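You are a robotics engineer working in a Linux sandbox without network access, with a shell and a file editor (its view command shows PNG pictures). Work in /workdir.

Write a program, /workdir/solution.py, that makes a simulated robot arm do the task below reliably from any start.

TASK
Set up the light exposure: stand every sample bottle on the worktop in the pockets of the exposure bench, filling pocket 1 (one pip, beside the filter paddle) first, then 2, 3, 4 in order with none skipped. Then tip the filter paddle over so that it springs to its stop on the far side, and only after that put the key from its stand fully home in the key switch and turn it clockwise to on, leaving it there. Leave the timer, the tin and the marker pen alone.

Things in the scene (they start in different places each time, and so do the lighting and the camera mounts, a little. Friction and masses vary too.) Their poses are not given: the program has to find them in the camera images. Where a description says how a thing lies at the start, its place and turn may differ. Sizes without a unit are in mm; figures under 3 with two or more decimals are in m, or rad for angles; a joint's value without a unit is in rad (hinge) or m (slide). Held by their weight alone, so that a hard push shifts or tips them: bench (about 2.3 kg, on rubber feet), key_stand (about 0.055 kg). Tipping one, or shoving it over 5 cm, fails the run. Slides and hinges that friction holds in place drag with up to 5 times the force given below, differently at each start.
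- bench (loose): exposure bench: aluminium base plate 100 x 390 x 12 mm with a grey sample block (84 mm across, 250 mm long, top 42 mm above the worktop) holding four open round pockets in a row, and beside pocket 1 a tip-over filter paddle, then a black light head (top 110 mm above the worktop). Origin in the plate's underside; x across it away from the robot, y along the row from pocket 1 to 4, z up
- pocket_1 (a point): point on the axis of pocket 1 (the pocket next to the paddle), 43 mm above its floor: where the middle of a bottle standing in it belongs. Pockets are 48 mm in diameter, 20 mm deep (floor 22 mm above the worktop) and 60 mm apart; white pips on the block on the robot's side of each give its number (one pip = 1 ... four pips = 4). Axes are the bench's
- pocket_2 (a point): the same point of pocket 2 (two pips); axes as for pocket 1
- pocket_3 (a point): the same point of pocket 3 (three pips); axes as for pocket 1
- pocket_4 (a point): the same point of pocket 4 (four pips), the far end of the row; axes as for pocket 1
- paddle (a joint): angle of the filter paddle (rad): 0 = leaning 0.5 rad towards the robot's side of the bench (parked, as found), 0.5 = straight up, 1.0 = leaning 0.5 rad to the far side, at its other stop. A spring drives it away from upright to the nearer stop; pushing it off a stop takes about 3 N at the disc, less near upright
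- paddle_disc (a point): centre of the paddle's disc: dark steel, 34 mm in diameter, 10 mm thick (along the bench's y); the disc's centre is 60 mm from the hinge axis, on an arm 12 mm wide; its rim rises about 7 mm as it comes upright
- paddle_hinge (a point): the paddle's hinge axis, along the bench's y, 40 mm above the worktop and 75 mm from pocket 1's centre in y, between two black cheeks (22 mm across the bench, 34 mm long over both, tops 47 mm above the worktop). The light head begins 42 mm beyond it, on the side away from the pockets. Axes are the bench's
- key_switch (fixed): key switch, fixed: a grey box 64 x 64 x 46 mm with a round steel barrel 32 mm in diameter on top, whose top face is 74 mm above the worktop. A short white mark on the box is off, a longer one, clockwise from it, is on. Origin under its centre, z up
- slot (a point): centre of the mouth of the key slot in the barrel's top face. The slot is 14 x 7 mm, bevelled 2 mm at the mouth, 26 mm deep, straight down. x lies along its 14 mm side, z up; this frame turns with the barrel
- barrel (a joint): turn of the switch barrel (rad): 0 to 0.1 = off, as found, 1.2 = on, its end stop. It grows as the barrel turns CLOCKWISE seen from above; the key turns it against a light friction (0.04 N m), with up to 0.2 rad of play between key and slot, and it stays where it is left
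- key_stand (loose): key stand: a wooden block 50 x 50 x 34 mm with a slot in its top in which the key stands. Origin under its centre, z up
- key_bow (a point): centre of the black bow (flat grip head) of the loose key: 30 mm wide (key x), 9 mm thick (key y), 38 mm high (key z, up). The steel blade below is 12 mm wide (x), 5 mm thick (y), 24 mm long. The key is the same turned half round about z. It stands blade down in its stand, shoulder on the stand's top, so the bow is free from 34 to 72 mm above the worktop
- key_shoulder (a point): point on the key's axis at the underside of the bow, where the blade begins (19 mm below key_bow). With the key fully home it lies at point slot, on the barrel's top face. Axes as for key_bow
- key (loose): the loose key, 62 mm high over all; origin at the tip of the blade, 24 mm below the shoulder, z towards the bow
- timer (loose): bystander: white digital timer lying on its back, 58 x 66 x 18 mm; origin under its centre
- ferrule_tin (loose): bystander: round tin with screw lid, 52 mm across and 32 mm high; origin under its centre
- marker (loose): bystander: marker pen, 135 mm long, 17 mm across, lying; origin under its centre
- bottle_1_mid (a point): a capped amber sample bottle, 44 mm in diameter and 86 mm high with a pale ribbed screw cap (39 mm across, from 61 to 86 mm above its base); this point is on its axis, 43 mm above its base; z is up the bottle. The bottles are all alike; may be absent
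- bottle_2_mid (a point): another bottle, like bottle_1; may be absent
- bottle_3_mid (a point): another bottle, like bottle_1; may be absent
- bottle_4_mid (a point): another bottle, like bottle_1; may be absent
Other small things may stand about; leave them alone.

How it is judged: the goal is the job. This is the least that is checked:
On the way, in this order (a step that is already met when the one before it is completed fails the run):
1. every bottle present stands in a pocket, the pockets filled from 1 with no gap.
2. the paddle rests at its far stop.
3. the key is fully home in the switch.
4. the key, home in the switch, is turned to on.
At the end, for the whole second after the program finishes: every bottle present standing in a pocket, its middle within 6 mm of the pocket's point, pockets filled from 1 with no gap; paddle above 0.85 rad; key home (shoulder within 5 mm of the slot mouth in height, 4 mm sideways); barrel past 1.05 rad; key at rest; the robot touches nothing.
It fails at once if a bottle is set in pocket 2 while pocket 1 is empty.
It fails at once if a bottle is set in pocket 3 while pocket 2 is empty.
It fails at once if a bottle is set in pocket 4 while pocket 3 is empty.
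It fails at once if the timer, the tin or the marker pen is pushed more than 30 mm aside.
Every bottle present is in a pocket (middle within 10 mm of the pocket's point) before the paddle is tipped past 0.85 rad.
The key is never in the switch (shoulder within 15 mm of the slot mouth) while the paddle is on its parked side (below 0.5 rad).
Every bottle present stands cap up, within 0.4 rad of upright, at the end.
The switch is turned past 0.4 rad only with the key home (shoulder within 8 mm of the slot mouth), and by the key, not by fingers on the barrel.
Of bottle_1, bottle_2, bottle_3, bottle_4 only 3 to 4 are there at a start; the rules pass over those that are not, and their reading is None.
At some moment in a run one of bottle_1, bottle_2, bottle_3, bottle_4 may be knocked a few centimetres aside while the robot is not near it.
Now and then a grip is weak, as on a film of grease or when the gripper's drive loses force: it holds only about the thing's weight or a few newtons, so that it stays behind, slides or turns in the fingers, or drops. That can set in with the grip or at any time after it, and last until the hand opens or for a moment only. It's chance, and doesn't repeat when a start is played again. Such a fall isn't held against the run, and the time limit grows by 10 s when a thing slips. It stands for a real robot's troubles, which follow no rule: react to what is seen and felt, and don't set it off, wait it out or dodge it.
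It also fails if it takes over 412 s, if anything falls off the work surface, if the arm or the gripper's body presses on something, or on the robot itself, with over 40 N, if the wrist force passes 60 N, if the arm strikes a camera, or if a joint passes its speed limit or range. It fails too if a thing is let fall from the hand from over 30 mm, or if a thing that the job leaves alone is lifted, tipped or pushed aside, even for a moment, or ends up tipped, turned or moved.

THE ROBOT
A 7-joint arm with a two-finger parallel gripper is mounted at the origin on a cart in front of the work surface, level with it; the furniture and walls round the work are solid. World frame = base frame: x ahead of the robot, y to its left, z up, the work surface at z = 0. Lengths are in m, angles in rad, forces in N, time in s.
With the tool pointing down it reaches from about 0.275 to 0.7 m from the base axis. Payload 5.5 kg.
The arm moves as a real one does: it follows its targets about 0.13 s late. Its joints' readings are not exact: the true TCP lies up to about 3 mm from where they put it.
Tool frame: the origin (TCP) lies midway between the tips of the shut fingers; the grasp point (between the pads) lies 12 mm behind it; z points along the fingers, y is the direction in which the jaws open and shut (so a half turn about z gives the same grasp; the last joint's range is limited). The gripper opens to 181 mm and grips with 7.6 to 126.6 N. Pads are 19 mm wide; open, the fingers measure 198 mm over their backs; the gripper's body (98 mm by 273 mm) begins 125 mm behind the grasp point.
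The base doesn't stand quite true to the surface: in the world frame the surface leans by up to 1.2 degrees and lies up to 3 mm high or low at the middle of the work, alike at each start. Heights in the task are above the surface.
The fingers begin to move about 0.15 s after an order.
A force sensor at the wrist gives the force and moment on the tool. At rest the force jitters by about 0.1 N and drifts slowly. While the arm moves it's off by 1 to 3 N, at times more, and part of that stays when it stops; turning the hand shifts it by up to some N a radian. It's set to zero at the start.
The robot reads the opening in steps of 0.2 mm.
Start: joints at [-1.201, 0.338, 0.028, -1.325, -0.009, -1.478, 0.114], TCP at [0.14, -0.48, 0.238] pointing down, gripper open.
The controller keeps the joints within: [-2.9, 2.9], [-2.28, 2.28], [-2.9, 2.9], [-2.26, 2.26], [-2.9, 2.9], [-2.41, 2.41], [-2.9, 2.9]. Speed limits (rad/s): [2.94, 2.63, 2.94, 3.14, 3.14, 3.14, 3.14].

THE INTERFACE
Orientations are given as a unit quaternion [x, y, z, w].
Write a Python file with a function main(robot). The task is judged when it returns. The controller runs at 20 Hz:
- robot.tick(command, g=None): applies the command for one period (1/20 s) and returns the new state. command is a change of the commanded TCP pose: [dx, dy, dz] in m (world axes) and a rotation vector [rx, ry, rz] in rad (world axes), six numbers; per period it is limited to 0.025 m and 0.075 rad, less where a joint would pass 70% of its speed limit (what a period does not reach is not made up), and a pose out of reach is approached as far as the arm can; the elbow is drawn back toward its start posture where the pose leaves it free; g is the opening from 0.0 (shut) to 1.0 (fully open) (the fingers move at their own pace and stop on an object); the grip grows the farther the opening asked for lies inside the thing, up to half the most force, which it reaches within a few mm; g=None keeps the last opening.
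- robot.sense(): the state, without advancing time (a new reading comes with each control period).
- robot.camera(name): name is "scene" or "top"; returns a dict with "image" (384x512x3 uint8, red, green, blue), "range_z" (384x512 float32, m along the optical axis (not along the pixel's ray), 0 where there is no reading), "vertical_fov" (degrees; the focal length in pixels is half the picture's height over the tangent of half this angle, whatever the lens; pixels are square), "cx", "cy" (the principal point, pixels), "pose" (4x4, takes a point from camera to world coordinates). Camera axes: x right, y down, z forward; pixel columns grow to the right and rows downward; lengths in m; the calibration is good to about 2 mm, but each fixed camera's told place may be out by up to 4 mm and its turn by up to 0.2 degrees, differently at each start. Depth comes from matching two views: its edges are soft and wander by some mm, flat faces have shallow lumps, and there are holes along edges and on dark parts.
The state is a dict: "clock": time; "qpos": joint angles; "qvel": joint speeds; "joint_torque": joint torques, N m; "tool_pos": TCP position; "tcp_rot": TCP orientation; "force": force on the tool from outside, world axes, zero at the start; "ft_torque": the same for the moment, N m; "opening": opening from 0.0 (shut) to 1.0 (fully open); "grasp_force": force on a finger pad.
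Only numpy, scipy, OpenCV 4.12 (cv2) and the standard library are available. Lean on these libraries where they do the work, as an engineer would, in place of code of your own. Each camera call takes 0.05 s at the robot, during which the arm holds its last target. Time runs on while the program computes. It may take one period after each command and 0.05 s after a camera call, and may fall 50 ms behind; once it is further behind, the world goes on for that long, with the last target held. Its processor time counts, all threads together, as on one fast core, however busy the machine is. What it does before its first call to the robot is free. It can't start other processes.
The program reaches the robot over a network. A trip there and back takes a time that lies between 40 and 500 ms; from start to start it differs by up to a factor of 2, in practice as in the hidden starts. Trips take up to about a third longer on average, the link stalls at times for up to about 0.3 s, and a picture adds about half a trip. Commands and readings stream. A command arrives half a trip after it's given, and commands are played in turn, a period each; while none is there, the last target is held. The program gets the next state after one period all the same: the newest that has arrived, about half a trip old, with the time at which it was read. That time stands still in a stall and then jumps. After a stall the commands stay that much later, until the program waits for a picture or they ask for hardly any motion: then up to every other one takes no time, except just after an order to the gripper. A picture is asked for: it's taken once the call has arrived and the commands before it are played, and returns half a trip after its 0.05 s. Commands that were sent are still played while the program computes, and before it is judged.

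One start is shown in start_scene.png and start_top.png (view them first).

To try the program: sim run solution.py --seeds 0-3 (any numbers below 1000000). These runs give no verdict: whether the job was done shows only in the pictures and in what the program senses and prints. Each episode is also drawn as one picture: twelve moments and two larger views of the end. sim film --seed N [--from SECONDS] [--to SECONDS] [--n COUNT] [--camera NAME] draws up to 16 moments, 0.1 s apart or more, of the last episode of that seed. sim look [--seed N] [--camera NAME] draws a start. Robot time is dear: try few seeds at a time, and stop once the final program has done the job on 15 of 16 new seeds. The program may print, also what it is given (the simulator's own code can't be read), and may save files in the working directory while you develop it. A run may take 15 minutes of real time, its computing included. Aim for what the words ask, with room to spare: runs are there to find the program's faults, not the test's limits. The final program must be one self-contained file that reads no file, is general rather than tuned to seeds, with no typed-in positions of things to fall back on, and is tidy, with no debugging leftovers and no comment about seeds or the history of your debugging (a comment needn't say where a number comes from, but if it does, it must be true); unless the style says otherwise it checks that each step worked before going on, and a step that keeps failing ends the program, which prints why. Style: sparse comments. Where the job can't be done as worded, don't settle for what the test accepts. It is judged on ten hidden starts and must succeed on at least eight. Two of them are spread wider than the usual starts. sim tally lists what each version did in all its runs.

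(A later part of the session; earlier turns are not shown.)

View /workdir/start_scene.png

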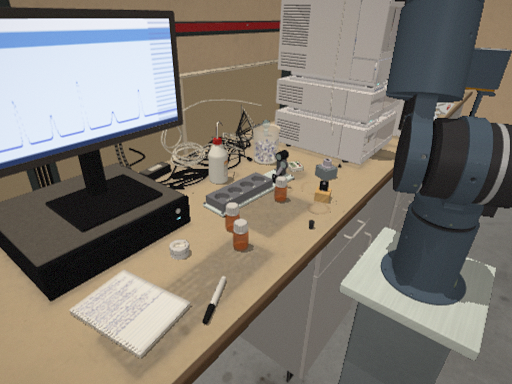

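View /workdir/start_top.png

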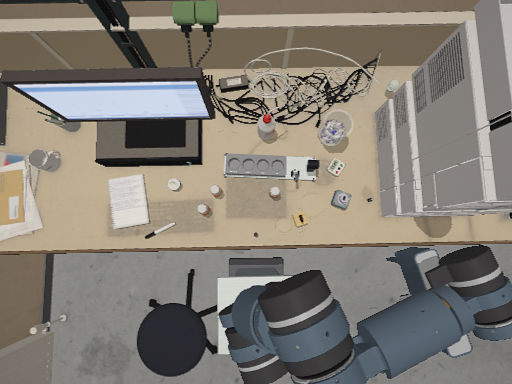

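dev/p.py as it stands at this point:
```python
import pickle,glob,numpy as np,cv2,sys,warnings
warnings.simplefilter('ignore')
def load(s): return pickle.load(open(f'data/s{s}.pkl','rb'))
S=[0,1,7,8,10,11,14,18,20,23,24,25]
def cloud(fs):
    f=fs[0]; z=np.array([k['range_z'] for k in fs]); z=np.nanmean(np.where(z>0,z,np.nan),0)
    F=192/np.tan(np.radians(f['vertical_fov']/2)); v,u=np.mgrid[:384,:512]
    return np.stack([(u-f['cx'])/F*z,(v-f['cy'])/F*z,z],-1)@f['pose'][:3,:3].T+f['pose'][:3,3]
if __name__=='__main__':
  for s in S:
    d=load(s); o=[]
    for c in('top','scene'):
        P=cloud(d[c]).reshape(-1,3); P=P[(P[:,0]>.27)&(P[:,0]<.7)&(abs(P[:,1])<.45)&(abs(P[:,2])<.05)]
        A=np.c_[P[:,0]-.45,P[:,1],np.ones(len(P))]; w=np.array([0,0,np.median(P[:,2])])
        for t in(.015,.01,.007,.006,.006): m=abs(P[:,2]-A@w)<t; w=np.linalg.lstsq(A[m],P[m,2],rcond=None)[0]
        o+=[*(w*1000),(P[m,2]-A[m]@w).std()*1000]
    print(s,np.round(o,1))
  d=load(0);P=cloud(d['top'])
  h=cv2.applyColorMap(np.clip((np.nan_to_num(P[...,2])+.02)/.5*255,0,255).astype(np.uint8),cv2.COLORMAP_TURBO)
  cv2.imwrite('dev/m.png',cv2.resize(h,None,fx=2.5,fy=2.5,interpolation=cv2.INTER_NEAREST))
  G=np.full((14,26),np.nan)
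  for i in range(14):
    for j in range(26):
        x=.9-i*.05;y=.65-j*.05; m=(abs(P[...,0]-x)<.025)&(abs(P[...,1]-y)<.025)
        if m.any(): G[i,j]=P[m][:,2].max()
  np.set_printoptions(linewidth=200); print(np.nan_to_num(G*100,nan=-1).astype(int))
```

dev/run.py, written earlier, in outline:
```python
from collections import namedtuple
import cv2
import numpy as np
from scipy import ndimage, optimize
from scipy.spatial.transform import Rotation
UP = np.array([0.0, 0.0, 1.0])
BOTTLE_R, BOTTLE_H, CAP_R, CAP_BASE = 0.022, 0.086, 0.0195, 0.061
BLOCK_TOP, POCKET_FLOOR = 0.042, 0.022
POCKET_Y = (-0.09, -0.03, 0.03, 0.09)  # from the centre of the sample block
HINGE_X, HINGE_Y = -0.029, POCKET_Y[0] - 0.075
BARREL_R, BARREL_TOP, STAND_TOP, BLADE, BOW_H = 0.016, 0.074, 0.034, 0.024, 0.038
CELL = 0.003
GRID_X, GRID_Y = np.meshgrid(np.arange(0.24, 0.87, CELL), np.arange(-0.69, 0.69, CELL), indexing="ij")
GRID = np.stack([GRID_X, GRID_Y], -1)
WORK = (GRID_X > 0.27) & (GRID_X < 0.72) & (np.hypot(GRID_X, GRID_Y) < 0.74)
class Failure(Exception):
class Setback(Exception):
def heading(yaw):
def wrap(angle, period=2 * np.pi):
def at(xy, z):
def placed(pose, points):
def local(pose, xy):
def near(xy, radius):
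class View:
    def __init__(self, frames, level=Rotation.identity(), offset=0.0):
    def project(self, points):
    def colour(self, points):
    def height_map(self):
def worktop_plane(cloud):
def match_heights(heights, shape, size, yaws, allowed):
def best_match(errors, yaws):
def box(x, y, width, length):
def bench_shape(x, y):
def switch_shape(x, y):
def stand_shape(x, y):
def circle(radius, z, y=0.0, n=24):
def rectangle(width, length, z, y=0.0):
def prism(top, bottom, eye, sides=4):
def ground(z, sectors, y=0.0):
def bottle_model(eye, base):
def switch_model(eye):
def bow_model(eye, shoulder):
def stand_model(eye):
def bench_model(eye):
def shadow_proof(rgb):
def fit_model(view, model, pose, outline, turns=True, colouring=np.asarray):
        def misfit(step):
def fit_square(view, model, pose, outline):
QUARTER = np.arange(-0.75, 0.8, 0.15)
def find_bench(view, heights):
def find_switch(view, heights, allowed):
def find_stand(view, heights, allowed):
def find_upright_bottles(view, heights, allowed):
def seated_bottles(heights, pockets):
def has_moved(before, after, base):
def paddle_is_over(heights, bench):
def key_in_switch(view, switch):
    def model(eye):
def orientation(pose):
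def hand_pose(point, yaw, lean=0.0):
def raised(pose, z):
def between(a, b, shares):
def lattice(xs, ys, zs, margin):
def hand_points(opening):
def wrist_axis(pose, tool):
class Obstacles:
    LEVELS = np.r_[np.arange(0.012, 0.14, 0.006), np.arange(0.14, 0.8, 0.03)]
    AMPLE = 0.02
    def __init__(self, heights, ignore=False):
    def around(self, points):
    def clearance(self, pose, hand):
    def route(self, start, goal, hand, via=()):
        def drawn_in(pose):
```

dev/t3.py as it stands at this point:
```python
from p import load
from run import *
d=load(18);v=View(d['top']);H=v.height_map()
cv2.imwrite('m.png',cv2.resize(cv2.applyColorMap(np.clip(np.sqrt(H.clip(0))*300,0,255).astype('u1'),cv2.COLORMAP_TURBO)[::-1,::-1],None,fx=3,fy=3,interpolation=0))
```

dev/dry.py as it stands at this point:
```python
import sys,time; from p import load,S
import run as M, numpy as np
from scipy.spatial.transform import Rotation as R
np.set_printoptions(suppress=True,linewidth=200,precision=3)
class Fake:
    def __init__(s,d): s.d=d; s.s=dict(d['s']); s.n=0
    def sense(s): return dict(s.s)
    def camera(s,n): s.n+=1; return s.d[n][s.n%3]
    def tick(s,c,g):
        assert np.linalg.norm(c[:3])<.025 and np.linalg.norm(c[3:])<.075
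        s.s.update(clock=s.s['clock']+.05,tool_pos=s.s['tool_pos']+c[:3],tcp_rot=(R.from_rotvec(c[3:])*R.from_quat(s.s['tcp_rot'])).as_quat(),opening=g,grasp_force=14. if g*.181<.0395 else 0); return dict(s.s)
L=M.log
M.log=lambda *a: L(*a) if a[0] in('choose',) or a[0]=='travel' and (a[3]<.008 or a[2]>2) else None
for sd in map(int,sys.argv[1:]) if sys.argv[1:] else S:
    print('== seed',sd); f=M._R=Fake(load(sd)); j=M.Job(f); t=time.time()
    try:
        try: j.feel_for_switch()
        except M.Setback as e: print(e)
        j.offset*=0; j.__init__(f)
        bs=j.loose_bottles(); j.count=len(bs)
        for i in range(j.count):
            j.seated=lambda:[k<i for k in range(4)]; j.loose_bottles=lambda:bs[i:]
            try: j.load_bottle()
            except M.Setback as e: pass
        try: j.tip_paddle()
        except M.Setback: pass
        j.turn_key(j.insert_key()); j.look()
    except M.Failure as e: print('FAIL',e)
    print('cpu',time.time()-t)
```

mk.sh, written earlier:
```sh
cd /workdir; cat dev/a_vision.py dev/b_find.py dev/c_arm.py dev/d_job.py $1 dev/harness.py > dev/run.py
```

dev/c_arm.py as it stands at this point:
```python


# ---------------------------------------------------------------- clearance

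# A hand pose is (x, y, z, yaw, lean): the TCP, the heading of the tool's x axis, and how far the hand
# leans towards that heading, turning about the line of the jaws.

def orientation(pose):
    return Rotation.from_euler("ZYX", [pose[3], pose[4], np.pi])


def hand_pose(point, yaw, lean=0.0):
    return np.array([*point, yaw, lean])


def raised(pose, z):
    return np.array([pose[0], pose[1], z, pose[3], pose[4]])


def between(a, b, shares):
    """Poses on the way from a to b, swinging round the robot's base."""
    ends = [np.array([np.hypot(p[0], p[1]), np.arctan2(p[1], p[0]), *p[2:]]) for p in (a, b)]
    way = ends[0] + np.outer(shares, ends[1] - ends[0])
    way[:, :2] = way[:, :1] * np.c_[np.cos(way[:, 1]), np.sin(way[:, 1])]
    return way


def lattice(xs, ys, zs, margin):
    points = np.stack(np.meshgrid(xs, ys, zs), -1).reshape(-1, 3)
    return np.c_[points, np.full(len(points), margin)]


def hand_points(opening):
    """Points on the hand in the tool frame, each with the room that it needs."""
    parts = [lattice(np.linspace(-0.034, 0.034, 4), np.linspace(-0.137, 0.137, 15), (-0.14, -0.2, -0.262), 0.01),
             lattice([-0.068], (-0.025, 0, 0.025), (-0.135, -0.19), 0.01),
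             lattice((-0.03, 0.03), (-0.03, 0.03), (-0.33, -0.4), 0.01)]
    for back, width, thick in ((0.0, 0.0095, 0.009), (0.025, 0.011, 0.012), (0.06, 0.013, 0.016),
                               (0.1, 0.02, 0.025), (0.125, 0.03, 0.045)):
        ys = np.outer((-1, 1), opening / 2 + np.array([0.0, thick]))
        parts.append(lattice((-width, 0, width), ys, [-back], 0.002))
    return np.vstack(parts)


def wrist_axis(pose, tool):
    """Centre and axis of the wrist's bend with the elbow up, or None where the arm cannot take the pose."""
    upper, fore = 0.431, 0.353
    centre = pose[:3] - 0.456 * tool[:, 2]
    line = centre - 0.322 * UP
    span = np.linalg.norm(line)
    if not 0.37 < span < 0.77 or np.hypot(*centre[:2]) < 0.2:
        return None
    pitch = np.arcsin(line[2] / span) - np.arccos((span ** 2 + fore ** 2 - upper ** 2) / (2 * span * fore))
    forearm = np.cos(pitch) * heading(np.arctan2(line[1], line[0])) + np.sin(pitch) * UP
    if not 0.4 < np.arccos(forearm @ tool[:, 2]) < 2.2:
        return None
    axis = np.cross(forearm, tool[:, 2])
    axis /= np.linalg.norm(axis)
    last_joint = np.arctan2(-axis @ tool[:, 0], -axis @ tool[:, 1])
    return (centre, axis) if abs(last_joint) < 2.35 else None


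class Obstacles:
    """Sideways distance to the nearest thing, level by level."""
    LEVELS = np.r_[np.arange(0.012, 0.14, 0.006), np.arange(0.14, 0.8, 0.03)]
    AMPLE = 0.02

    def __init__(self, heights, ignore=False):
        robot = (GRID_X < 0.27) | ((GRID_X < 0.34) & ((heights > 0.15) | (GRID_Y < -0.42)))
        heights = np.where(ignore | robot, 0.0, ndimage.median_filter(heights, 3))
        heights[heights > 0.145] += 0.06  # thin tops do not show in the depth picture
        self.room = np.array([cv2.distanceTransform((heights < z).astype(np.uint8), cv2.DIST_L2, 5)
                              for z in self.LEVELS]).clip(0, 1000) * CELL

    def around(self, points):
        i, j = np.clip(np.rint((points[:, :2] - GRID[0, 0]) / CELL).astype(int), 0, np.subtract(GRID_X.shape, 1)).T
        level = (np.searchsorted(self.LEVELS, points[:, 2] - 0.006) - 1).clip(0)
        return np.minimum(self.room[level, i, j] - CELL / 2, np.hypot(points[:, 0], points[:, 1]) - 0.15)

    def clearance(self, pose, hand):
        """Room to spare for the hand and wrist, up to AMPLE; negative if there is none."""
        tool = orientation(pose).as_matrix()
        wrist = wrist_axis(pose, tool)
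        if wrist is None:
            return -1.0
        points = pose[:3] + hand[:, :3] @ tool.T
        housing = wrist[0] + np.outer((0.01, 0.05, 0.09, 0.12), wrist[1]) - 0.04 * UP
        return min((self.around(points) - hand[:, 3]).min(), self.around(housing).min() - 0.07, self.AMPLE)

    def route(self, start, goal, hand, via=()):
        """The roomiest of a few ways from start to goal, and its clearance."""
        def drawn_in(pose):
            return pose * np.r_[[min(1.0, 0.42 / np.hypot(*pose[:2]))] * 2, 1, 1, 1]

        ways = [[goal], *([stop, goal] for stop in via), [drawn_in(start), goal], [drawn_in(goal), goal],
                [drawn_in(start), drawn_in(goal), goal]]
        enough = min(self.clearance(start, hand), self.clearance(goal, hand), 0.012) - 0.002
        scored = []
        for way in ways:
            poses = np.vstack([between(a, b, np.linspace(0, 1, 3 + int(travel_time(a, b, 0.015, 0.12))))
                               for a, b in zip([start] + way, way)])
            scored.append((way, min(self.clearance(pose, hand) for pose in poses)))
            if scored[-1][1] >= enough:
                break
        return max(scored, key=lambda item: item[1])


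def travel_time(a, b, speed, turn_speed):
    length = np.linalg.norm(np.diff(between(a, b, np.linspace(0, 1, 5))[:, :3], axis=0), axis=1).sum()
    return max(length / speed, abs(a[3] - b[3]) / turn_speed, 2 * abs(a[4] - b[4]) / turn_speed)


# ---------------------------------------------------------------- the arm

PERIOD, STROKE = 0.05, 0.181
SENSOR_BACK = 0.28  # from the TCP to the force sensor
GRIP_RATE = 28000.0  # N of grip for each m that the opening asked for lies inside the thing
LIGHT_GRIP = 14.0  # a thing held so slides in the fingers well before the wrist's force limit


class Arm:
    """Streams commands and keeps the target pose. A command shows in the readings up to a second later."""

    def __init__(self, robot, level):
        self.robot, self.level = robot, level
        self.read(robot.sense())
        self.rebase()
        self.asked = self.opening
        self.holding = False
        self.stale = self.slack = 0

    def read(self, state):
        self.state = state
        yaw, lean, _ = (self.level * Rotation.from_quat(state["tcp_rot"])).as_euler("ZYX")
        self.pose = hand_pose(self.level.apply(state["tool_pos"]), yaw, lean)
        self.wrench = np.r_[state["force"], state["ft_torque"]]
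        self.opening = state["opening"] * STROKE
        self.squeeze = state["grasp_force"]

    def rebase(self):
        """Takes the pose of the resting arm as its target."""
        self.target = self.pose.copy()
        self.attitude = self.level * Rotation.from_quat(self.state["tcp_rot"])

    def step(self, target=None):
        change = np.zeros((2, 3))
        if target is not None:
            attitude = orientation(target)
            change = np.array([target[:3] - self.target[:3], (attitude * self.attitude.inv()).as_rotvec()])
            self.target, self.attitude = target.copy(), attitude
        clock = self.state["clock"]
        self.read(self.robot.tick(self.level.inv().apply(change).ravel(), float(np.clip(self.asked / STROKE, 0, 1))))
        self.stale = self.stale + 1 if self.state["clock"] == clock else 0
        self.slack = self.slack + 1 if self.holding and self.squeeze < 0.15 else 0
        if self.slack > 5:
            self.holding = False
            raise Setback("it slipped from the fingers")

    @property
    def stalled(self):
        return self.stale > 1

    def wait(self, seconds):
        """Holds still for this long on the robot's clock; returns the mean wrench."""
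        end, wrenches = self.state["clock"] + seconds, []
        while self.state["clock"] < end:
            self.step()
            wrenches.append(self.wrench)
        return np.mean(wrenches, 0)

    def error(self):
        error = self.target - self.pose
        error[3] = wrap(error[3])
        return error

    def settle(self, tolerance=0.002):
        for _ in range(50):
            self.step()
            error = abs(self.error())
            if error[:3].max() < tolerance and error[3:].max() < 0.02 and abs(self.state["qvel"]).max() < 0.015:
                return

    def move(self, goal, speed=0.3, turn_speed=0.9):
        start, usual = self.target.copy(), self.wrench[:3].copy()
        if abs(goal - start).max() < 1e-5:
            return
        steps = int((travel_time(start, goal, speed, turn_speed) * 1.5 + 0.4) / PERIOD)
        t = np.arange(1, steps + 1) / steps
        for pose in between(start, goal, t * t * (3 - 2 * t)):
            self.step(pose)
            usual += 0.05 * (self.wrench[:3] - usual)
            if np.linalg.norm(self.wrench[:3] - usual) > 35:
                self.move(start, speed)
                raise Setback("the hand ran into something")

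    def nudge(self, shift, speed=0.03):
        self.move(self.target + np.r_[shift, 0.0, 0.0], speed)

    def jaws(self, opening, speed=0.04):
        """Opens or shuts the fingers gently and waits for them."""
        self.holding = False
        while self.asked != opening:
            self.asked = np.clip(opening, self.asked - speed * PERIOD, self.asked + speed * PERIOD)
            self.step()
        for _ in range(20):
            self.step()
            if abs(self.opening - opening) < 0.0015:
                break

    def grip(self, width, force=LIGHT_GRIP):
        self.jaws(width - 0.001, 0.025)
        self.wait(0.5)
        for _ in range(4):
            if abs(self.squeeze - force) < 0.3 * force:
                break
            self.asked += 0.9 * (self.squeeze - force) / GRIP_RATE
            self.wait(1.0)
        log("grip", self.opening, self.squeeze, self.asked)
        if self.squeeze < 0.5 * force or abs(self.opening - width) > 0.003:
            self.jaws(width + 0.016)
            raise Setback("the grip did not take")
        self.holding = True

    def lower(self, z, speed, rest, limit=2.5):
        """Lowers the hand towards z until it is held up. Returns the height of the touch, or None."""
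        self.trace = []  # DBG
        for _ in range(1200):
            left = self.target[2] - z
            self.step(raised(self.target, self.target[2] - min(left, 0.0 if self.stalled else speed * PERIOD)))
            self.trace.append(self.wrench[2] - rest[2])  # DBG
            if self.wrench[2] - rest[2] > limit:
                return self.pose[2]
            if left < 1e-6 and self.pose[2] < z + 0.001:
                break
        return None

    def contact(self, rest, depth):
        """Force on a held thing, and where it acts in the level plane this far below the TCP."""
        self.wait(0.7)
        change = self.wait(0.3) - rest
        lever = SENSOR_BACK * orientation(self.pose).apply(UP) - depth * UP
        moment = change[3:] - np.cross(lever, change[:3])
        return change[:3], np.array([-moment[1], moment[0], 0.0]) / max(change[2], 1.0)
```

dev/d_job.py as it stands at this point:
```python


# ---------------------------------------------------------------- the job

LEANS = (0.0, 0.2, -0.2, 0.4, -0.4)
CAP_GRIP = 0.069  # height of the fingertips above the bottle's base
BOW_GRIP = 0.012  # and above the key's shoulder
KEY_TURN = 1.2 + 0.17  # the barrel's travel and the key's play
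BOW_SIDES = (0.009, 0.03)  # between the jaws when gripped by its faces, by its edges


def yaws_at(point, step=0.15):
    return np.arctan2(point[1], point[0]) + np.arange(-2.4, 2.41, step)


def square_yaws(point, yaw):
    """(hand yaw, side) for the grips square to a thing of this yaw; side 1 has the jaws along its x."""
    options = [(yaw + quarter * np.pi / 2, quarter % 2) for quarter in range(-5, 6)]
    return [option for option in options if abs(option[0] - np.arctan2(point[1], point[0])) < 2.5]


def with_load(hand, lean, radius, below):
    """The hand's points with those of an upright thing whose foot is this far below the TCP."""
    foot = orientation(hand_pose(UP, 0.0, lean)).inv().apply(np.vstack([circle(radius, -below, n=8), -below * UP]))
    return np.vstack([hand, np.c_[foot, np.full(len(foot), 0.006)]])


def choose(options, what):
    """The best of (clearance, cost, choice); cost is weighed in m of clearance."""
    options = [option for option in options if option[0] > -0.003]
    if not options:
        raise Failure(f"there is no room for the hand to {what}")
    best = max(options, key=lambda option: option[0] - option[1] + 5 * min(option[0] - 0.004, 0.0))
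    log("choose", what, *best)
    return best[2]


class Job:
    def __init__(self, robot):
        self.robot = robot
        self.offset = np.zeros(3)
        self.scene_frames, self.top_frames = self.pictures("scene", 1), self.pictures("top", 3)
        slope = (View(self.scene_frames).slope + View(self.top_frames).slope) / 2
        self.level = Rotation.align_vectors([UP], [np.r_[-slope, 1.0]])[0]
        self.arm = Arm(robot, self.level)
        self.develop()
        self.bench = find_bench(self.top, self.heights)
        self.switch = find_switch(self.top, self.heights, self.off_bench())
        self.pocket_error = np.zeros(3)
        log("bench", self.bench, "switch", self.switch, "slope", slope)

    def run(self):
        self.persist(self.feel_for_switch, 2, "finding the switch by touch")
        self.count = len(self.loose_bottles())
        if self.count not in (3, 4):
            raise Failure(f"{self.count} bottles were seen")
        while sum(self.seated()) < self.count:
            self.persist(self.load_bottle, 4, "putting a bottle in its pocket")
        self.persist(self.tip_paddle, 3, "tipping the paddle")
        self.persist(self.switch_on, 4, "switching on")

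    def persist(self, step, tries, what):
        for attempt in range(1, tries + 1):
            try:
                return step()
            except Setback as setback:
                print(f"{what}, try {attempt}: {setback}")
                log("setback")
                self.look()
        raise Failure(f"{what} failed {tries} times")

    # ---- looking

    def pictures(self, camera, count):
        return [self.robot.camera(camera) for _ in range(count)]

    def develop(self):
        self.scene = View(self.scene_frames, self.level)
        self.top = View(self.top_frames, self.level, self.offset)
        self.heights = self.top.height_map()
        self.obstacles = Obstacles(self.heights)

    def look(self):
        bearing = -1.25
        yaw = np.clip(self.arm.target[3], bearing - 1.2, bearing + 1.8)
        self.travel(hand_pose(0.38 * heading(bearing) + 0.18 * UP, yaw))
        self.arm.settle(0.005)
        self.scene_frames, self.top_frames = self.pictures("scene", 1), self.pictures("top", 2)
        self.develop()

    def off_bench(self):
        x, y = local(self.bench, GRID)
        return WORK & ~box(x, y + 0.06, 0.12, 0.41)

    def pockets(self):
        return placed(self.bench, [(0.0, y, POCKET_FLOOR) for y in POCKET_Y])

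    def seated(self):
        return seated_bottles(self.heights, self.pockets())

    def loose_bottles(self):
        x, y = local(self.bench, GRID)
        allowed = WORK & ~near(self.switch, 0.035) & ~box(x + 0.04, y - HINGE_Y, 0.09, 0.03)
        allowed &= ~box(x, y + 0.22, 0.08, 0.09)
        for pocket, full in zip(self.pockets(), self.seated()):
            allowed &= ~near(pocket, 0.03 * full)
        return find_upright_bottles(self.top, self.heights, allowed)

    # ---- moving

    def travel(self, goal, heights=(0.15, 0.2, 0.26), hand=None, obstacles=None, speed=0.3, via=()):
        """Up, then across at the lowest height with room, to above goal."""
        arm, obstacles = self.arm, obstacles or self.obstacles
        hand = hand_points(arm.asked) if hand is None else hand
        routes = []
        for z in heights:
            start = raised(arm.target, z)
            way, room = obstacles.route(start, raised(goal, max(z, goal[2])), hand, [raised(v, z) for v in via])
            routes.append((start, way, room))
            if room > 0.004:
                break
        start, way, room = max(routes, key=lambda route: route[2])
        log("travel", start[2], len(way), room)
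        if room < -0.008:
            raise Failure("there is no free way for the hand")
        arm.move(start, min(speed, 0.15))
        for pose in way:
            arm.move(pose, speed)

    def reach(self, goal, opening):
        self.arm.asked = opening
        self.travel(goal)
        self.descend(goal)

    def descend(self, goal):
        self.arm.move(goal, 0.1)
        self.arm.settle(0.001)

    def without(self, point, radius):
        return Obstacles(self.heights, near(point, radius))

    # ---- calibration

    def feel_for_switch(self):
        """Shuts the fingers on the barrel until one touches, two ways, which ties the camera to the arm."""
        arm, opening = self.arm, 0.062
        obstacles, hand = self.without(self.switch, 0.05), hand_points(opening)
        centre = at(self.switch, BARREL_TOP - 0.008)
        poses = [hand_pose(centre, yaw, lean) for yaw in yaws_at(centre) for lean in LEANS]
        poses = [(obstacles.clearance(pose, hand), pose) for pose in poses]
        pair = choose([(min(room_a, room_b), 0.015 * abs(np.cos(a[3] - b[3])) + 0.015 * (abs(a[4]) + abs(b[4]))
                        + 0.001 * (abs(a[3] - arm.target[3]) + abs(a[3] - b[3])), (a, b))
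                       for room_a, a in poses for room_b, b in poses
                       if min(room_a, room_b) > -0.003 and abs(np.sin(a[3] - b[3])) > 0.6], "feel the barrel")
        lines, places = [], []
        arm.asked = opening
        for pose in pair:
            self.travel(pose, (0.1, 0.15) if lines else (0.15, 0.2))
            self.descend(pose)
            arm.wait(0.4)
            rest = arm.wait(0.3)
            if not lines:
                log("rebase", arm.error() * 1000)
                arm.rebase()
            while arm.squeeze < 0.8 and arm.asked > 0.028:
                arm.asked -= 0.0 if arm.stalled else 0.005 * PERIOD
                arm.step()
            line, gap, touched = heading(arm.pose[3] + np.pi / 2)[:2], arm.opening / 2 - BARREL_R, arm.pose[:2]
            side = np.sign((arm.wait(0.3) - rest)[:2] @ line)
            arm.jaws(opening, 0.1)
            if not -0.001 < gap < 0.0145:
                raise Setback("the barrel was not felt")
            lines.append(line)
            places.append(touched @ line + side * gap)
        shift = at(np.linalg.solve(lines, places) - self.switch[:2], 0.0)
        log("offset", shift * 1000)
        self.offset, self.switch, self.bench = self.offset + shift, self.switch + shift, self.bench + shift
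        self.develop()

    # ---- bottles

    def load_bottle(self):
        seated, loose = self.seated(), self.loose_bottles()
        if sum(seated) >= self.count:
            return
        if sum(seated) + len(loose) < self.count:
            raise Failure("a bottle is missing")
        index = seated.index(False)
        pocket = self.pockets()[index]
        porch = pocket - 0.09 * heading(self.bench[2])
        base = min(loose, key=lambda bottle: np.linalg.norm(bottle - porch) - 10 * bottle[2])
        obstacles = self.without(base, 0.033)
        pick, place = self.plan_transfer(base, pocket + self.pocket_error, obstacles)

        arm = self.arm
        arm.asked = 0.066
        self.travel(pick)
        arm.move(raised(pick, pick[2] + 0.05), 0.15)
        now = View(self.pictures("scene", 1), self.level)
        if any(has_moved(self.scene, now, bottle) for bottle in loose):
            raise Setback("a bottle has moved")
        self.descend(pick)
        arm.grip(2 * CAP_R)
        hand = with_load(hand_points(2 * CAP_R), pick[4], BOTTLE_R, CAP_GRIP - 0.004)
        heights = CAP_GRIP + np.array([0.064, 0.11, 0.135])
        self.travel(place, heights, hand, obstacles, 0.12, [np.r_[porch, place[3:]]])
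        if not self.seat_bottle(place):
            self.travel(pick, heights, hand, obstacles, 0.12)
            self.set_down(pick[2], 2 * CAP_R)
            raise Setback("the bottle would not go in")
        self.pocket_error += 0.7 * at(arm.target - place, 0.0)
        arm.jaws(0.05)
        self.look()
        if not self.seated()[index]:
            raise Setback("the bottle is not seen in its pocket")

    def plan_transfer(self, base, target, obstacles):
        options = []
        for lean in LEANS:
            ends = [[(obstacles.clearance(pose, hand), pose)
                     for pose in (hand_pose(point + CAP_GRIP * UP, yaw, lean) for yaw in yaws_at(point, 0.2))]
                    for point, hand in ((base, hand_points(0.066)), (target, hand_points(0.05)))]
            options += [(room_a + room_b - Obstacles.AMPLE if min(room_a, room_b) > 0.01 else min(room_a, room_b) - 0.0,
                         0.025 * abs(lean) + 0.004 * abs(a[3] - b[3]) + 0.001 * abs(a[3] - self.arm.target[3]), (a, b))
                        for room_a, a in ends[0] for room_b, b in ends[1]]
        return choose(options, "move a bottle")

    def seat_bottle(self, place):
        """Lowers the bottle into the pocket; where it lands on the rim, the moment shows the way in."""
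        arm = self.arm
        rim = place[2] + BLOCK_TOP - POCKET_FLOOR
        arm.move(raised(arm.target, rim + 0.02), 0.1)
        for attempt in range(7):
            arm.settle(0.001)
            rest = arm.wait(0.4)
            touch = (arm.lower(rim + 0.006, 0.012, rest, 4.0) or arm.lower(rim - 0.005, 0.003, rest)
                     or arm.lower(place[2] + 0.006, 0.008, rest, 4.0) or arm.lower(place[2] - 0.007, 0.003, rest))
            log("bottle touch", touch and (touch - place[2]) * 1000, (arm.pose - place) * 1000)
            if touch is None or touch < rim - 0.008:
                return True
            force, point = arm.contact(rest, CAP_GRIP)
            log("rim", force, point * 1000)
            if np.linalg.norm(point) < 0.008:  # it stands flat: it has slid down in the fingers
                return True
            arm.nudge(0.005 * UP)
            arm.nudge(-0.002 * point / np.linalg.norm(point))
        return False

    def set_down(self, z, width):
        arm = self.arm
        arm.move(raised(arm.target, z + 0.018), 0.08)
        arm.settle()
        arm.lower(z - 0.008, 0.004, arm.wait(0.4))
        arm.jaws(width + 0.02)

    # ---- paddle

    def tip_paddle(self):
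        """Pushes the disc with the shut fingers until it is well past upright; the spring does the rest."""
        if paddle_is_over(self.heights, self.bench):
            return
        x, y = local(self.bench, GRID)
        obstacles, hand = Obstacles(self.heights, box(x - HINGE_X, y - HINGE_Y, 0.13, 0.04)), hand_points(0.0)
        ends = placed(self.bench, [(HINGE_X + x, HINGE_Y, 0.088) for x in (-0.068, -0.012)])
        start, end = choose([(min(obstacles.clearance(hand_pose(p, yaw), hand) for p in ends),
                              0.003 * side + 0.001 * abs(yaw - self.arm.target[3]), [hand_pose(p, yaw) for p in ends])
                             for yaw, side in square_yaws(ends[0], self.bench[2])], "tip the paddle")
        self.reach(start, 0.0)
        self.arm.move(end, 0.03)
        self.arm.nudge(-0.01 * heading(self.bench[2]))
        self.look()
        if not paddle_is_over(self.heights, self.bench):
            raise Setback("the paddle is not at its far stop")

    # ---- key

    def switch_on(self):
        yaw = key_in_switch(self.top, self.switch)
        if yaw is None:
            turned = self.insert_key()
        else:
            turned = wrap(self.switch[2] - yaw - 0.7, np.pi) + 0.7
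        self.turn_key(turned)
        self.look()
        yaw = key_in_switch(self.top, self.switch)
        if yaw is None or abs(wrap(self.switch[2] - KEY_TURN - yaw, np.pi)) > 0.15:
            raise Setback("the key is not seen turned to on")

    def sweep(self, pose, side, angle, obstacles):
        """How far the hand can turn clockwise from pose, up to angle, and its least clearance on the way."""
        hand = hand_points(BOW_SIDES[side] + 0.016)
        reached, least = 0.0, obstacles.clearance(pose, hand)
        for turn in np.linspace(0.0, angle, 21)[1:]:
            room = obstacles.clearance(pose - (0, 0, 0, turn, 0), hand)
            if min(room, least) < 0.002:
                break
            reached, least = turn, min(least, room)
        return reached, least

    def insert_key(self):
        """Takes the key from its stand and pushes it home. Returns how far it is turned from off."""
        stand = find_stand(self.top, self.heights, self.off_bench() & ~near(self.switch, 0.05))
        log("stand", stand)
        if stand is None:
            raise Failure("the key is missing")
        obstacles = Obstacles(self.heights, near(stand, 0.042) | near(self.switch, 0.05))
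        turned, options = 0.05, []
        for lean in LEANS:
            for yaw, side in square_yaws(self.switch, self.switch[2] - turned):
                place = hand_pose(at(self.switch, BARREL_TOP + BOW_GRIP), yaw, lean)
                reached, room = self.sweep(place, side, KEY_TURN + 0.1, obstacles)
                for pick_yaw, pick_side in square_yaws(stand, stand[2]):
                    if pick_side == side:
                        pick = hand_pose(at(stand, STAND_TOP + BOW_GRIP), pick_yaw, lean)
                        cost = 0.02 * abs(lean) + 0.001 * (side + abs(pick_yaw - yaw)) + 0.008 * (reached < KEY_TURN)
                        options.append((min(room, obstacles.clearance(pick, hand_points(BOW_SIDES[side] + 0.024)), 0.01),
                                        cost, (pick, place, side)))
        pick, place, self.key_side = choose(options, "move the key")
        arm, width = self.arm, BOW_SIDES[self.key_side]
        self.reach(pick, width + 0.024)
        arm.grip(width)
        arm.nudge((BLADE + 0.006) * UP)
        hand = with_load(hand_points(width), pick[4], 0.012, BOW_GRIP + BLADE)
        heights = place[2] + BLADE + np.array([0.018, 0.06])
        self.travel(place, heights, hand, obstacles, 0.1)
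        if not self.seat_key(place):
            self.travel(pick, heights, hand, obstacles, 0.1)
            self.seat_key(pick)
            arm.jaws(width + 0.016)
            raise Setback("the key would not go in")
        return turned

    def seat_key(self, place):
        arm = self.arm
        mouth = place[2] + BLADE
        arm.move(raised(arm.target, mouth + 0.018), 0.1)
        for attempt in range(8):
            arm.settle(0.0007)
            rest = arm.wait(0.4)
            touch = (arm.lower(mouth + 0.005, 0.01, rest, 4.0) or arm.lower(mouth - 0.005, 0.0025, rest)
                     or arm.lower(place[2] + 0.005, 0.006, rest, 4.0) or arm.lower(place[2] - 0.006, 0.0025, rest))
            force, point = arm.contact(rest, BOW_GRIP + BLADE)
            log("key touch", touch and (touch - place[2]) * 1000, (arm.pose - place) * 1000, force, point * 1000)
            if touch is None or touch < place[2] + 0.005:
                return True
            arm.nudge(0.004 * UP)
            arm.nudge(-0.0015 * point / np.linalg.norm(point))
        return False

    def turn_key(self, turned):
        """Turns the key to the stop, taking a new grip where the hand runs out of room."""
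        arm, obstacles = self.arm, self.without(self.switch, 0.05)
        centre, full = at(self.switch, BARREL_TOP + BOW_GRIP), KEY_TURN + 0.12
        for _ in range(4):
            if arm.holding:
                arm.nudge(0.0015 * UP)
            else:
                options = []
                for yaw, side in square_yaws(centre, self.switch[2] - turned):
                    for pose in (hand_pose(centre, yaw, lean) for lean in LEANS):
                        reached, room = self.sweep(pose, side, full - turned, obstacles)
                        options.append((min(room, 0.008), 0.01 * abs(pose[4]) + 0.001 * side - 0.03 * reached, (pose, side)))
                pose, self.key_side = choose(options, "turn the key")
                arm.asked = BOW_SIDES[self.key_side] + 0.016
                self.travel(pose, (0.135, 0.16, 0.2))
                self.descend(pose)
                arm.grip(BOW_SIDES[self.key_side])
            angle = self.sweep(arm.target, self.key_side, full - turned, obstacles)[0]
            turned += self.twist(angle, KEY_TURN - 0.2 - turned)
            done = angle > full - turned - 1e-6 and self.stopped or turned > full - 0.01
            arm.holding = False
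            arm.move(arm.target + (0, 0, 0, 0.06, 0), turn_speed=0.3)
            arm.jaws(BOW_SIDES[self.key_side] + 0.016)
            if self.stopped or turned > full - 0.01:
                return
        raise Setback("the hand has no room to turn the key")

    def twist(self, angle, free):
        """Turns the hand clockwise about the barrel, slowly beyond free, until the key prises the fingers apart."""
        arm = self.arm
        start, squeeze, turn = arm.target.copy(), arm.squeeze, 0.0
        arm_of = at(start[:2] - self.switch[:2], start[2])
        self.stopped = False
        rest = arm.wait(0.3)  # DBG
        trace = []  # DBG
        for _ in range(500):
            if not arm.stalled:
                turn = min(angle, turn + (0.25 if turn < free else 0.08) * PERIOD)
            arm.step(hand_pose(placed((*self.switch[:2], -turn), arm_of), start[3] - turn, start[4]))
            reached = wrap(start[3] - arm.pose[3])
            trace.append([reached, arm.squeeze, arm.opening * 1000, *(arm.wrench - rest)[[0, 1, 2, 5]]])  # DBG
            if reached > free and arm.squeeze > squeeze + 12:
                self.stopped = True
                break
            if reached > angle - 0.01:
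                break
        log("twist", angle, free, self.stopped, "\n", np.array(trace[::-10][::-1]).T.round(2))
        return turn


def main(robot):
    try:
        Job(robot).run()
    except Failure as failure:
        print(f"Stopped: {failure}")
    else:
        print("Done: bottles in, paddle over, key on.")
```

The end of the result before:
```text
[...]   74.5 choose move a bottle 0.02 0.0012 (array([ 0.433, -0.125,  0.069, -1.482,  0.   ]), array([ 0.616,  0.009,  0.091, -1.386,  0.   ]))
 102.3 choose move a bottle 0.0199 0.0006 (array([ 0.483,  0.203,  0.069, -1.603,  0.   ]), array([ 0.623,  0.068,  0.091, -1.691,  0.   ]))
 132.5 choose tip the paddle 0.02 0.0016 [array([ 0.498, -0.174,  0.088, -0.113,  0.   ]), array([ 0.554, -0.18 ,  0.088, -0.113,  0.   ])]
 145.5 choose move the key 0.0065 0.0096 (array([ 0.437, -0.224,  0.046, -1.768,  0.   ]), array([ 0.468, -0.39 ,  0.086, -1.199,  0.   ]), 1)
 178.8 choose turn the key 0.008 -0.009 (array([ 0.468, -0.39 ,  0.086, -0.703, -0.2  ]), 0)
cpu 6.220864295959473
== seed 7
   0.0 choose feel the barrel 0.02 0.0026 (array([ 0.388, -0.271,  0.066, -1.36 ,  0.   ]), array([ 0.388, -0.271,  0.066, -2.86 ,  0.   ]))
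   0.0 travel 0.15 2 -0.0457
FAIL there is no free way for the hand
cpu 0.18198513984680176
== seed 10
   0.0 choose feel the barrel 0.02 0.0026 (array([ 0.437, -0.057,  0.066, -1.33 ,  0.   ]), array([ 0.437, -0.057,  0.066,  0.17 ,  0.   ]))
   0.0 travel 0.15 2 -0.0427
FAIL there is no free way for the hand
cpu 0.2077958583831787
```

```bash
cd /workdir/dev; cat > t3.py <<'E'
from p import load
from run import *
for s in 0,18,7,10:
  d=load(s);v=View(d['top']);H=ndimage.median_filter(v.height_map(),3)
  m=(GRID_X>.27)&(GRID_X<.39)&(H>.1)&(GRID_Y<-.3); print(np.c_[GRID[m],H[m]][::max(1,m.sum()//10)].round(3).T)
E
python3 t3.py
```

```text
[[ 0.273  0.273  0.276  0.282  0.288  0.381  0.384  0.384  0.384  0.387
   0.387]
 [-0.633 -0.432 -0.429 -0.456 -0.453 -0.606 -0.687 -0.612 -0.537 -0.624
  -0.549]
 [ 0.165  0.739  0.733  0.722  0.722  0.219  0.391  0.537  0.507  0.503
   0.567]]
[[ 0.273  0.273  0.276  0.279  0.285  0.381  0.384  0.384  0.387  0.387
   0.387]
 [-0.636 -0.408 -0.423 -0.42  -0.444 -0.627 -0.66  -0.585 -0.675 -0.6
  -0.525]
 [ 0.155  0.686  0.684  0.674  0.699  0.148  0.455  0.587  0.478  0.593
   0.692]]
[[ 0.273  0.273  0.276  0.279  0.285  0.381  0.384  0.384  0.387  0.387
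   0.387]
 [-0.609 -0.435 -0.441 -0.438 -0.468 -0.621 -0.654 -0.585 -0.678 -0.609
  -0.54 ]
 [ 0.431  0.737  0.734  0.732  0.668  0.111  0.328  0.559  0.447  0.556
   0.656]]
[[ 0.273  0.273  0.276  0.282  0.378  0.381  0.381  0.384  0.384  0.387
   0.387]
 [-0.564 -0.438 -0.444 -0.462 -0.648 -0.621 -0.534 -0.618 -0.531 -0.618
  -0.531]
 [ 0.273  0.737  0.734  0.683  0.199  0.412  0.2    0.594  0.724  0.601
   0.728]]
```

```bash
cd /workdir/dev; cat > t3.py <<'E'
from p import load
from run import *
d=load(0);v=View(d['top']);H=v.height_map();o=Obstacles(H);h=hand_points(.062)
for p in between(np.array([.12,-.4,.15,-1.29,0]),np.array([.383,-.244,.15,-1.3,0]),np.linspace(0,1,8)):
    T=orientation(p).as_matrix();pts=p[:3]+h[:,:3]@T.T;a=o.around(pts);print(p.round(2),o.clearance(p,h),a.min(),pts[a.argmin()])
m=(GRID_X>.27)&(GRID_X<.39)&(H>.1)&(GRID_Y>-.42)&(GRID_Y<-.3); print(np.c_[GRID[m],H[m]])
E
python3 t3.py
```

```text
[ 0.12 -0.4   0.15 -1.29  0.  ] -0.03434650197625161 0.020081399008631706 [ 0.26105651 -0.39470283  0.29      ]
[ 0.16 -0.39  0.15 -1.29  0.  ] -0.02891860499978066 0.018272100016474724 [ 0.26543794 -0.39626091  0.29      ]
[ 0.2  -0.38  0.15 -1.29  0.  ] -0.01812790676951409 0.020090701058506966 [ 0.26909171 -0.39326725  0.29      ]
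[ 0.24 -0.36  0.15 -1.29  0.  ] -0.007365114688873298 0.02550000138580799 [ 0.27154472 -0.38576806  0.29      ]
[ 0.28 -0.34  0.15 -1.3   0.  ] 0.016044184863567346 0.03327210247516632 [ 0.15931273 -0.40575683  0.29      ]
[ 0.32 -0.31  0.15 -1.3   0.  ] 0.02 0.047090694308280945 [ 0.19560108 -0.37884793  0.29      ]
[ 0.35 -0.28  0.15 -1.3   0.  ] 0.02 0.0709976851940155 [ 0.22933628 -0.34798299  0.29      ]
[ 0.38 -0.24  0.15 -1.3   0.  ] 0.02 0.10286279022693634 [ 0.26008749 -0.31340832  0.29      ]
[[ 0.273      -0.42        0.72987843]
 [ 0.273      -0.417       0.72510397]
 [ 0.276      -0.42        0.72987843]
 [ 0.276      -0.417       0.72510397]]
```

```bash
cd /workdir; python3 - <<'E'
s=open('dev/c_arm.py').read()
s=s.replace("        robot = (GRID_X < 0.27) | ((GRID_X < 0.34) & ((heights > 0.15) | (GRID_Y < -0.42)))\n        heights = np.where(ignore | robot, 0.0, ndimage.median_filter(heights, 3))","        heights = ndimage.median_filter(heights, 3)\n        robot = (GRID_X < 0.27) | ((GRID_X < 0.34) & ((heights > 0.14) | (GRID_Y < -0.42)))\n        heights[ignore | robot] = 0.0")
open('dev/c_arm.py','w').write(s)
E
sh dev/mk.sh; cd dev; python3 dry.py 0 18 7 10 11 25 2>&1 | cut -c1-220
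```

```text
== seed 0
   0.0 choose feel the barrel 0.02 0.0026 (array([ 0.383, -0.244,  0.066, -1.317,  0.   ]), array([ 0.383, -0.244,  0.066,  0.183,  0.   ]))
   bottle [0.441 0.253 0.   ] [-0.001  0.005] 0.0853 0.69
   bottle [ 0.479 -0.138  0.   ] [0.002 0.002] 0.0797 0.68
   bottle [0.477 0.06  0.   ] [-0.004  0.   ] 0.0842 0.69
   bottle [0.532 0.167 0.   ] [ 0.003 -0.001] 0.081 0.85
  21.4 choose move a bottle 0.02 0.0002 (array([ 0.479, -0.138,  0.069,  0.12 ,  0.   ]), array([ 0.623, -0.163,  0.091,  0.144,  0.   ]))
  46.7 choose move a bottle 0.02 0.0004 (array([ 0.479, -0.138,  0.069,  0.12 ,  0.   ]), array([ 0.63 , -0.103,  0.091,  0.037,  0.   ]))
  73.5 choose move a bottle 0.02 0.0001 (array([0.477, 0.06 , 0.069, 0.124, 0.   ]), array([ 0.636, -0.044,  0.091,  0.131,  0.   ]))
 101.7 choose move a bottle 0.02 0.0053 (array([ 0.532,  0.167,  0.069,  0.103, -0.2  ]), array([ 0.642,  0.016,  0.091,  0.025, -0.2  ]))
 130.8 choose tip the paddle 0.02 0.0001 [array([ 0.519, -0.228,  0.088, -0.103,  0.   ]), array([ 0.575, -0.233,  0.088, -0.103,  0.   ])]
 143.3 choose move the key 0.01 0.0015 (array([ 0.44 , -0.392,  0.046, -1.947,  0.   ]), array([ 0.383, -0.244,  0.086, -1.437,  0.   ]), 1)
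cpu 7.249982595443726
== seed 18
   0.0 choose feel the barrel 0.02 0.0178 (array([ 0.538, -0.419,  0.066, -1.412,  0.   ]), array([ 0.538, -0.419,  0.066, -2.162, -0.4  ]))
   bottle [0.324 0.314 0.   ] [-0.001  0.002] 0.0833 0.63
   bottle [0.449 0.018 0.   ] [-0.002  0.002] 0.0793 0.57
   bottle [0.457 0.153 0.   ] [-0.001 -0.003] 0.0821 0.67
   bottle [0.54  0.069 0.   ] [-0.001  0.   ] 0.0827 0.54
  21.6 choose move a bottle 0.02 0.0009 (array([ 0.54 ,  0.069,  0.069, -2.072,  0.   ]), array([ 0.613, -0.052,  0.091, -2.284,  0.   ]))
  49.0 choose move a bottle 0.02 0.0055 (array([ 0.54 ,  0.069,  0.069, -2.272,  0.2  ]), array([ 0.64 ,  0.002,  0.091, -2.397,  0.2  ]))
  76.8 choose move a bottle 0.02 0.0075 (array([ 0.54 ,  0.069,  0.069, -0.072, -0.2  ]), array([ 0.667,  0.056,  0.091, -0.116, -0.2  ]))
 105.6 choose move a bottle 0.0149 0.0054 (array([ 0.54 ,  0.069,  0.069,  0.128, -0.2  ]), array([ 0.693,  0.11 ,  0.091,  0.157, -0.2  ]))
 134.6 choose tip the paddle 0.02 0.0006 [array([ 0.493, -0.075,  0.088, -0.462,  0.   ]), array([ 0.543, -0.1  ,  0.088, -0.462,  0.   ])]
 147.6 choose move the key 0.0035 0.0092 (array([ 0.471, -0.297,  0.046, -1.368,  0.   ]), array([ 0.538, -0.419,  0.086, -1.521,  0.   ]), 1)
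 176.9 choose turn the key 0.0059 -0.0072 (array([ 0.538, -0.419,  0.086, -1.946, -0.4  ]), 1)
 185.0 choose turn the key 0.0035 0.0041 (array([ 0.538, -0.419,  0.086, -2.346, -0.4  ]), 1)
 185.0 travel 0.135 1 0.0059
 190.3 choose turn the key 0.0035 0.005 (array([ 0.538, -0.419,  0.086, -2.371, -0.4  ]), 1)
 190.3 travel 0.135 1 0.0035
Traceback (most recent call last):
  File "/workdir/dev/dry.py", line 27, in <module>
    j.turn_key(j.insert_key()); j.look()
    ~~~~~~~~~~^^^^^^^^^^^^^^^^
  File "/workdir/dev/run.py", line 980, in turn_key
    raise Setback("the hand has no room to turn the key")
run.Setback: the hand has no room to turn the key
```

```bash
cd /workdir; python3 - <<'E'
s=open('dev/d_job.py').read()
s=s.replace("for pose in (hand_pose(centre, yaw, lean) for lean in LEANS):","for pose in (hand_pose(centre, yaw, lean) for lean in (*LEANS, 0.6, -0.6)):")
open('dev/d_job.py','w').write(s)
E
sh dev/mk.sh; (cd dev; python3 dry.py 18 2>&1 | cut -c1-220|tail -6); sim run dev/run.py --seeds 0
```

```text
 147.6 choose move the key 0.0035 0.0092 (array([ 0.471, -0.297,  0.046, -1.368,  0.   ]), array([ 0.538, -0.419,  0.086, -1.521,  0.   ]), 1)
 176.9 choose turn the key 0.008 -0.0052 (array([ 0.538, -0.419,  0.086, -1.946, -0.6  ]), 1)
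 185.6 choose turn the key 0.008 0.007 (array([ 0.538, -0.419,  0.086, -2.346, -0.6  ]), 1)
 185.6 travel 0.135 1 -1.0
FAIL there is no free way for the hand
cpu 4.901007413864136
seed 0: ran (259.79 s, 3.7 s of it while the program computed)
  peaks (forces smoothed over 0.04 s; joint_speed as a share of its limit): {'wrist_N': 40.66, 'joint_speed': 0.23}
  printed:
    LOG 322147
       4.2 bench [ 0.6325 -0.0738 -0.1041] switch [ 0.3833 -0.244   0.2088] slope [-0.0053  0.0098]
       4.3 choose feel the barrel 0.02 0.0026 (array([ 0.3833, -0.244 ,  0.066 , -1.3168,  0.    ]), array([ 0.3833, -0.244 ,  0.066 , -2.8168,  0.    ]))
       4.3 travel 0.15 1 0.02
      12.2 rebase [-0.1155  0.3402 -0.4358  0.0674  1.1605]
      19.8 travel 0.1 1 0.02
      35.9 offset [-1.218   0.7291  0.    ]
      36.0 pocket tops [0.0229 0.0223 0.0197 0.0189]
       bottle [0.4401 0.2523 0.    ] [-0.0002  0.001 ] 0.0847 0.7
       bottle [ 0.4771 -0.1362  0.    ] [0.001  0.0023] 0.081 0.66
       bottle [0.4754 0.0598 0.    ] [-0.0016  0.0002] 0.0843 0.75
       bottle [0.5307 0.1674 0.    ] [ 0.0035 -0.0012] 0.084 0.78
      36.2 pocket tops [0.0229 0.0223 0.0197 0.0189]
      36.2 pocket tops [0.0229 0.0223 0.0197 0.0189]
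      36.2 pocket tops [0.0229 0.0223 0.0197 0.0189]
       bottle [0.4401 0.2523 0.    ] [-0.0002  0.001 ] 0.0847 0.7
       bottle [ 0.4771 -0.1362  0.    ] [0.001  0.0023] 0.081 0.66
       bottle [0.4754 0.0598 0.    ] [-0.0016  0.0002] 0.0843 0.75
       bottle [0.5307 0.1674 0.    ] [ 0.0035 -0.0012] 0.084 0.78
      36.4 choose move a bottle 0.02 0.0004 (array([ 0.4771, -0.1362,  0.069 , -2.4781,  0.    ]), array([ 0.6219, -0.1626,  0.091 , -2.4557,  0.    ]))
      36.4 travel 0.15 1 0.02
      40.1 moved? 371 0.0431
      40.1 moved? 176 0.0057
      40.1 moved? 224 0.0179
      40.1 moved? 235 0.0043
      44.1 grip 0.0383 13.8918 0.038
      44.1 travel 0.133 1 0.02
      53.4 bottle touch 20.7312 [-0.1084 -0.234  20.7312 -0.2428 -0.0297]
      54.4 rim [-0.0816  2.7096 18.9886] [ -3.0407 -13.7916   0.    ]
      67.1 bottle touch 0.4988 [ 0.6553  1.6271  0.4988 -0.2197  0.6697]
      68.1 travel 0.15 1 0.0143
      76.4 pocket tops [0.1074 0.0214 0.0213 0.0214]
      76.4 pocket tops [0.1074 0.0214 0.0213 0.0214]
      76.4 pocket tops [0.1074 0.0214 0.0213 0.0214]
      76.4 pocket tops [0.1074 0.0214 0.0213 0.0214]
       bottle [0.4403 0.2521 0.    ] [-0.0003  0.0024] 0.0823 0.67
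       bottle [0.4759 0.0601 0.    ] [-0.0012  0.0012] 0.0839 0.84
       bottle [0.5309 0.1673 0.    ] [ 0.0033 -0.0003] 0.0819 0.81
      76.5 choose move a bottle 0.0199 0.0007 (array([ 0.4759,  0.0601,  0.069 , -2.0743,  0.    ]), array([ 0.6284, -0.1015,  0.091 , -2.1602,  0.    ]))
      76.5 travel 0.15 1 0.02
      82.2 moved? 370 0.0081
      82.2 moved? 235 0.0298
      82.2 moved? 228 0.0044
      88.1 grip 0.0383 13.8987 0.038
      88.1 travel 0.133 1 0.0105
     104.3 bottle touch 1.1887 [-0.0965 -0.1423  1.1887 -0.4844  0.1376]
     105.3 travel 0.15 1 0.02
     113.8 pocket tops [0.1044 0.108  0.0213 0.0193]
     113.8 pocket tops [0.1044 0.108  0.0213 0.0193]
     113.8 pocket tops [0.1044 0.108  0.0213 0.0193]
     113.8 pocket tops [0.1044 0.108  0.0213 0.0193]
       bottle [0.4404 0.2538 0.    ] [-0.0016  0.0026] 0.0841 0.72
       bottle [0.5309 0.1674 0.    ] [ 0.0051 -0.0012] 0.0826 0.94
     113.9 choose move a bottle 0.02 0.0062 (array([ 0.5309,  0.1674,  0.069 , -1.0945, -0.2   ]), array([ 0.6347, -0.0419,  0.091 , -1.0659, -0.2   ]))
     113.9 travel 0.15 1 0.02
     120.3 moved? 369 0.0136
     120.3 moved? 244 0.0123
     126.1 grip 0.0383 13.9445 0.038
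     126.1 travel 0.133 2 0.0111
     143.3 bottle touch 1.0207 [ 0.0206 -0.1637  1.0207  0.0966 -0.3973]
     144.2 travel 0.15 1 0.02
     153.6 pocket tops [0.106  0.1058 0.1045 0.0188]
     153.6 pocket tops [0.106  0.1058 0.1045 0.0188]
     153.6 pocket tops [0.106  0.1058 0.1045 0.0188]
     153.6 pocket tops [0.106  0.1058 0.1045 0.0188]
       bottle [0.4404 0.254  0.    ] [-0.0007  0.0039] 0.0829 0.74
     153.7 choose move a bottle 0.019 0.0054 (array([ 0.4404,  0.254 ,  0.069 , -1.0769,  0.2   ]), array([ 0.6409,  0.0178,  0.091 , -1.1722,  0.2   ]))
     153.7 travel 0.15 1 0.02
     160.3 moved? 355 0.0254
     165.7 grip 0.0383 13.9679 0.038
     165.7 travel 0.133 2 0.0105
     183.7 bottle touch 1.3584 [-0.117   0.1731  1.3584  0.1121  0.3777]
     184.6 travel 0.15 1 0.0196
     192.8 pocket tops [0.1052 0.1078 0.1073 0.1041]
     192.8 pocket tops [0.1052 0.1078 0.1073 0.1041]
     192.8 paddle 0.0902 0.0155
     192.8 choose tip the paddle 0.02 0.0011 [array([ 0.5176, -0.2271,  0.088 , -0.1041,  0.    ]), array([ 0.5733, -0.2329,  0.088 , -0.1041,  0.    ])]
     192.8 travel 0.15 1 0.02
     204.0 travel 0.15 1 0.0101
     212.1 paddle 0.0037 0.0522
    tipping the paddle, try 1: the paddle is not at its far stop
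     212.1 setback
     212.1 travel 0.15 1 0.02
     216.3 paddle 0.0031 0.0515
     216.3 choose tip the paddle 0.02 0.0 [array([ 0.5176, -0.2271,  0.088 , -0.1041,  0.    ]), array([ 0.5733, -0.2329,  0.088 , -0.1041,  0.    ])]
     216.3 travel 0.15 1 0.02
     225.8 travel 0.15 1 0.0143
     232.7 paddle 0.0033 0.0513
    tipping the paddle, try 2: the paddle is not at its far stop
     232.7 setback
     232.7 travel 0.15 1 0.02
     237.0 paddle 0.0033 0.0563
     237.0 choose tip the paddle 0.02 0.0 [array([ 0.5176, -0.2271,  0.088 , -0.1041,  0.    ]), array([ 0.5733, -0.2329,  0.088 , -0.1041,  0.    ])]
     237.0 travel 0.15 1 0.02
     246.6 travel 0.15 1 0.0125
     254.1 paddle 0.005 0.0543
    tipping the paddle, try 3: the paddle is not at its far stop
     254.1 setback
     254.1 travel 0.15 1 0.02
    Stopped: tipping the paddle failed 3 times
seed 0 drawn, picture: /workdir/pics/film_17_0.png
1 run
```

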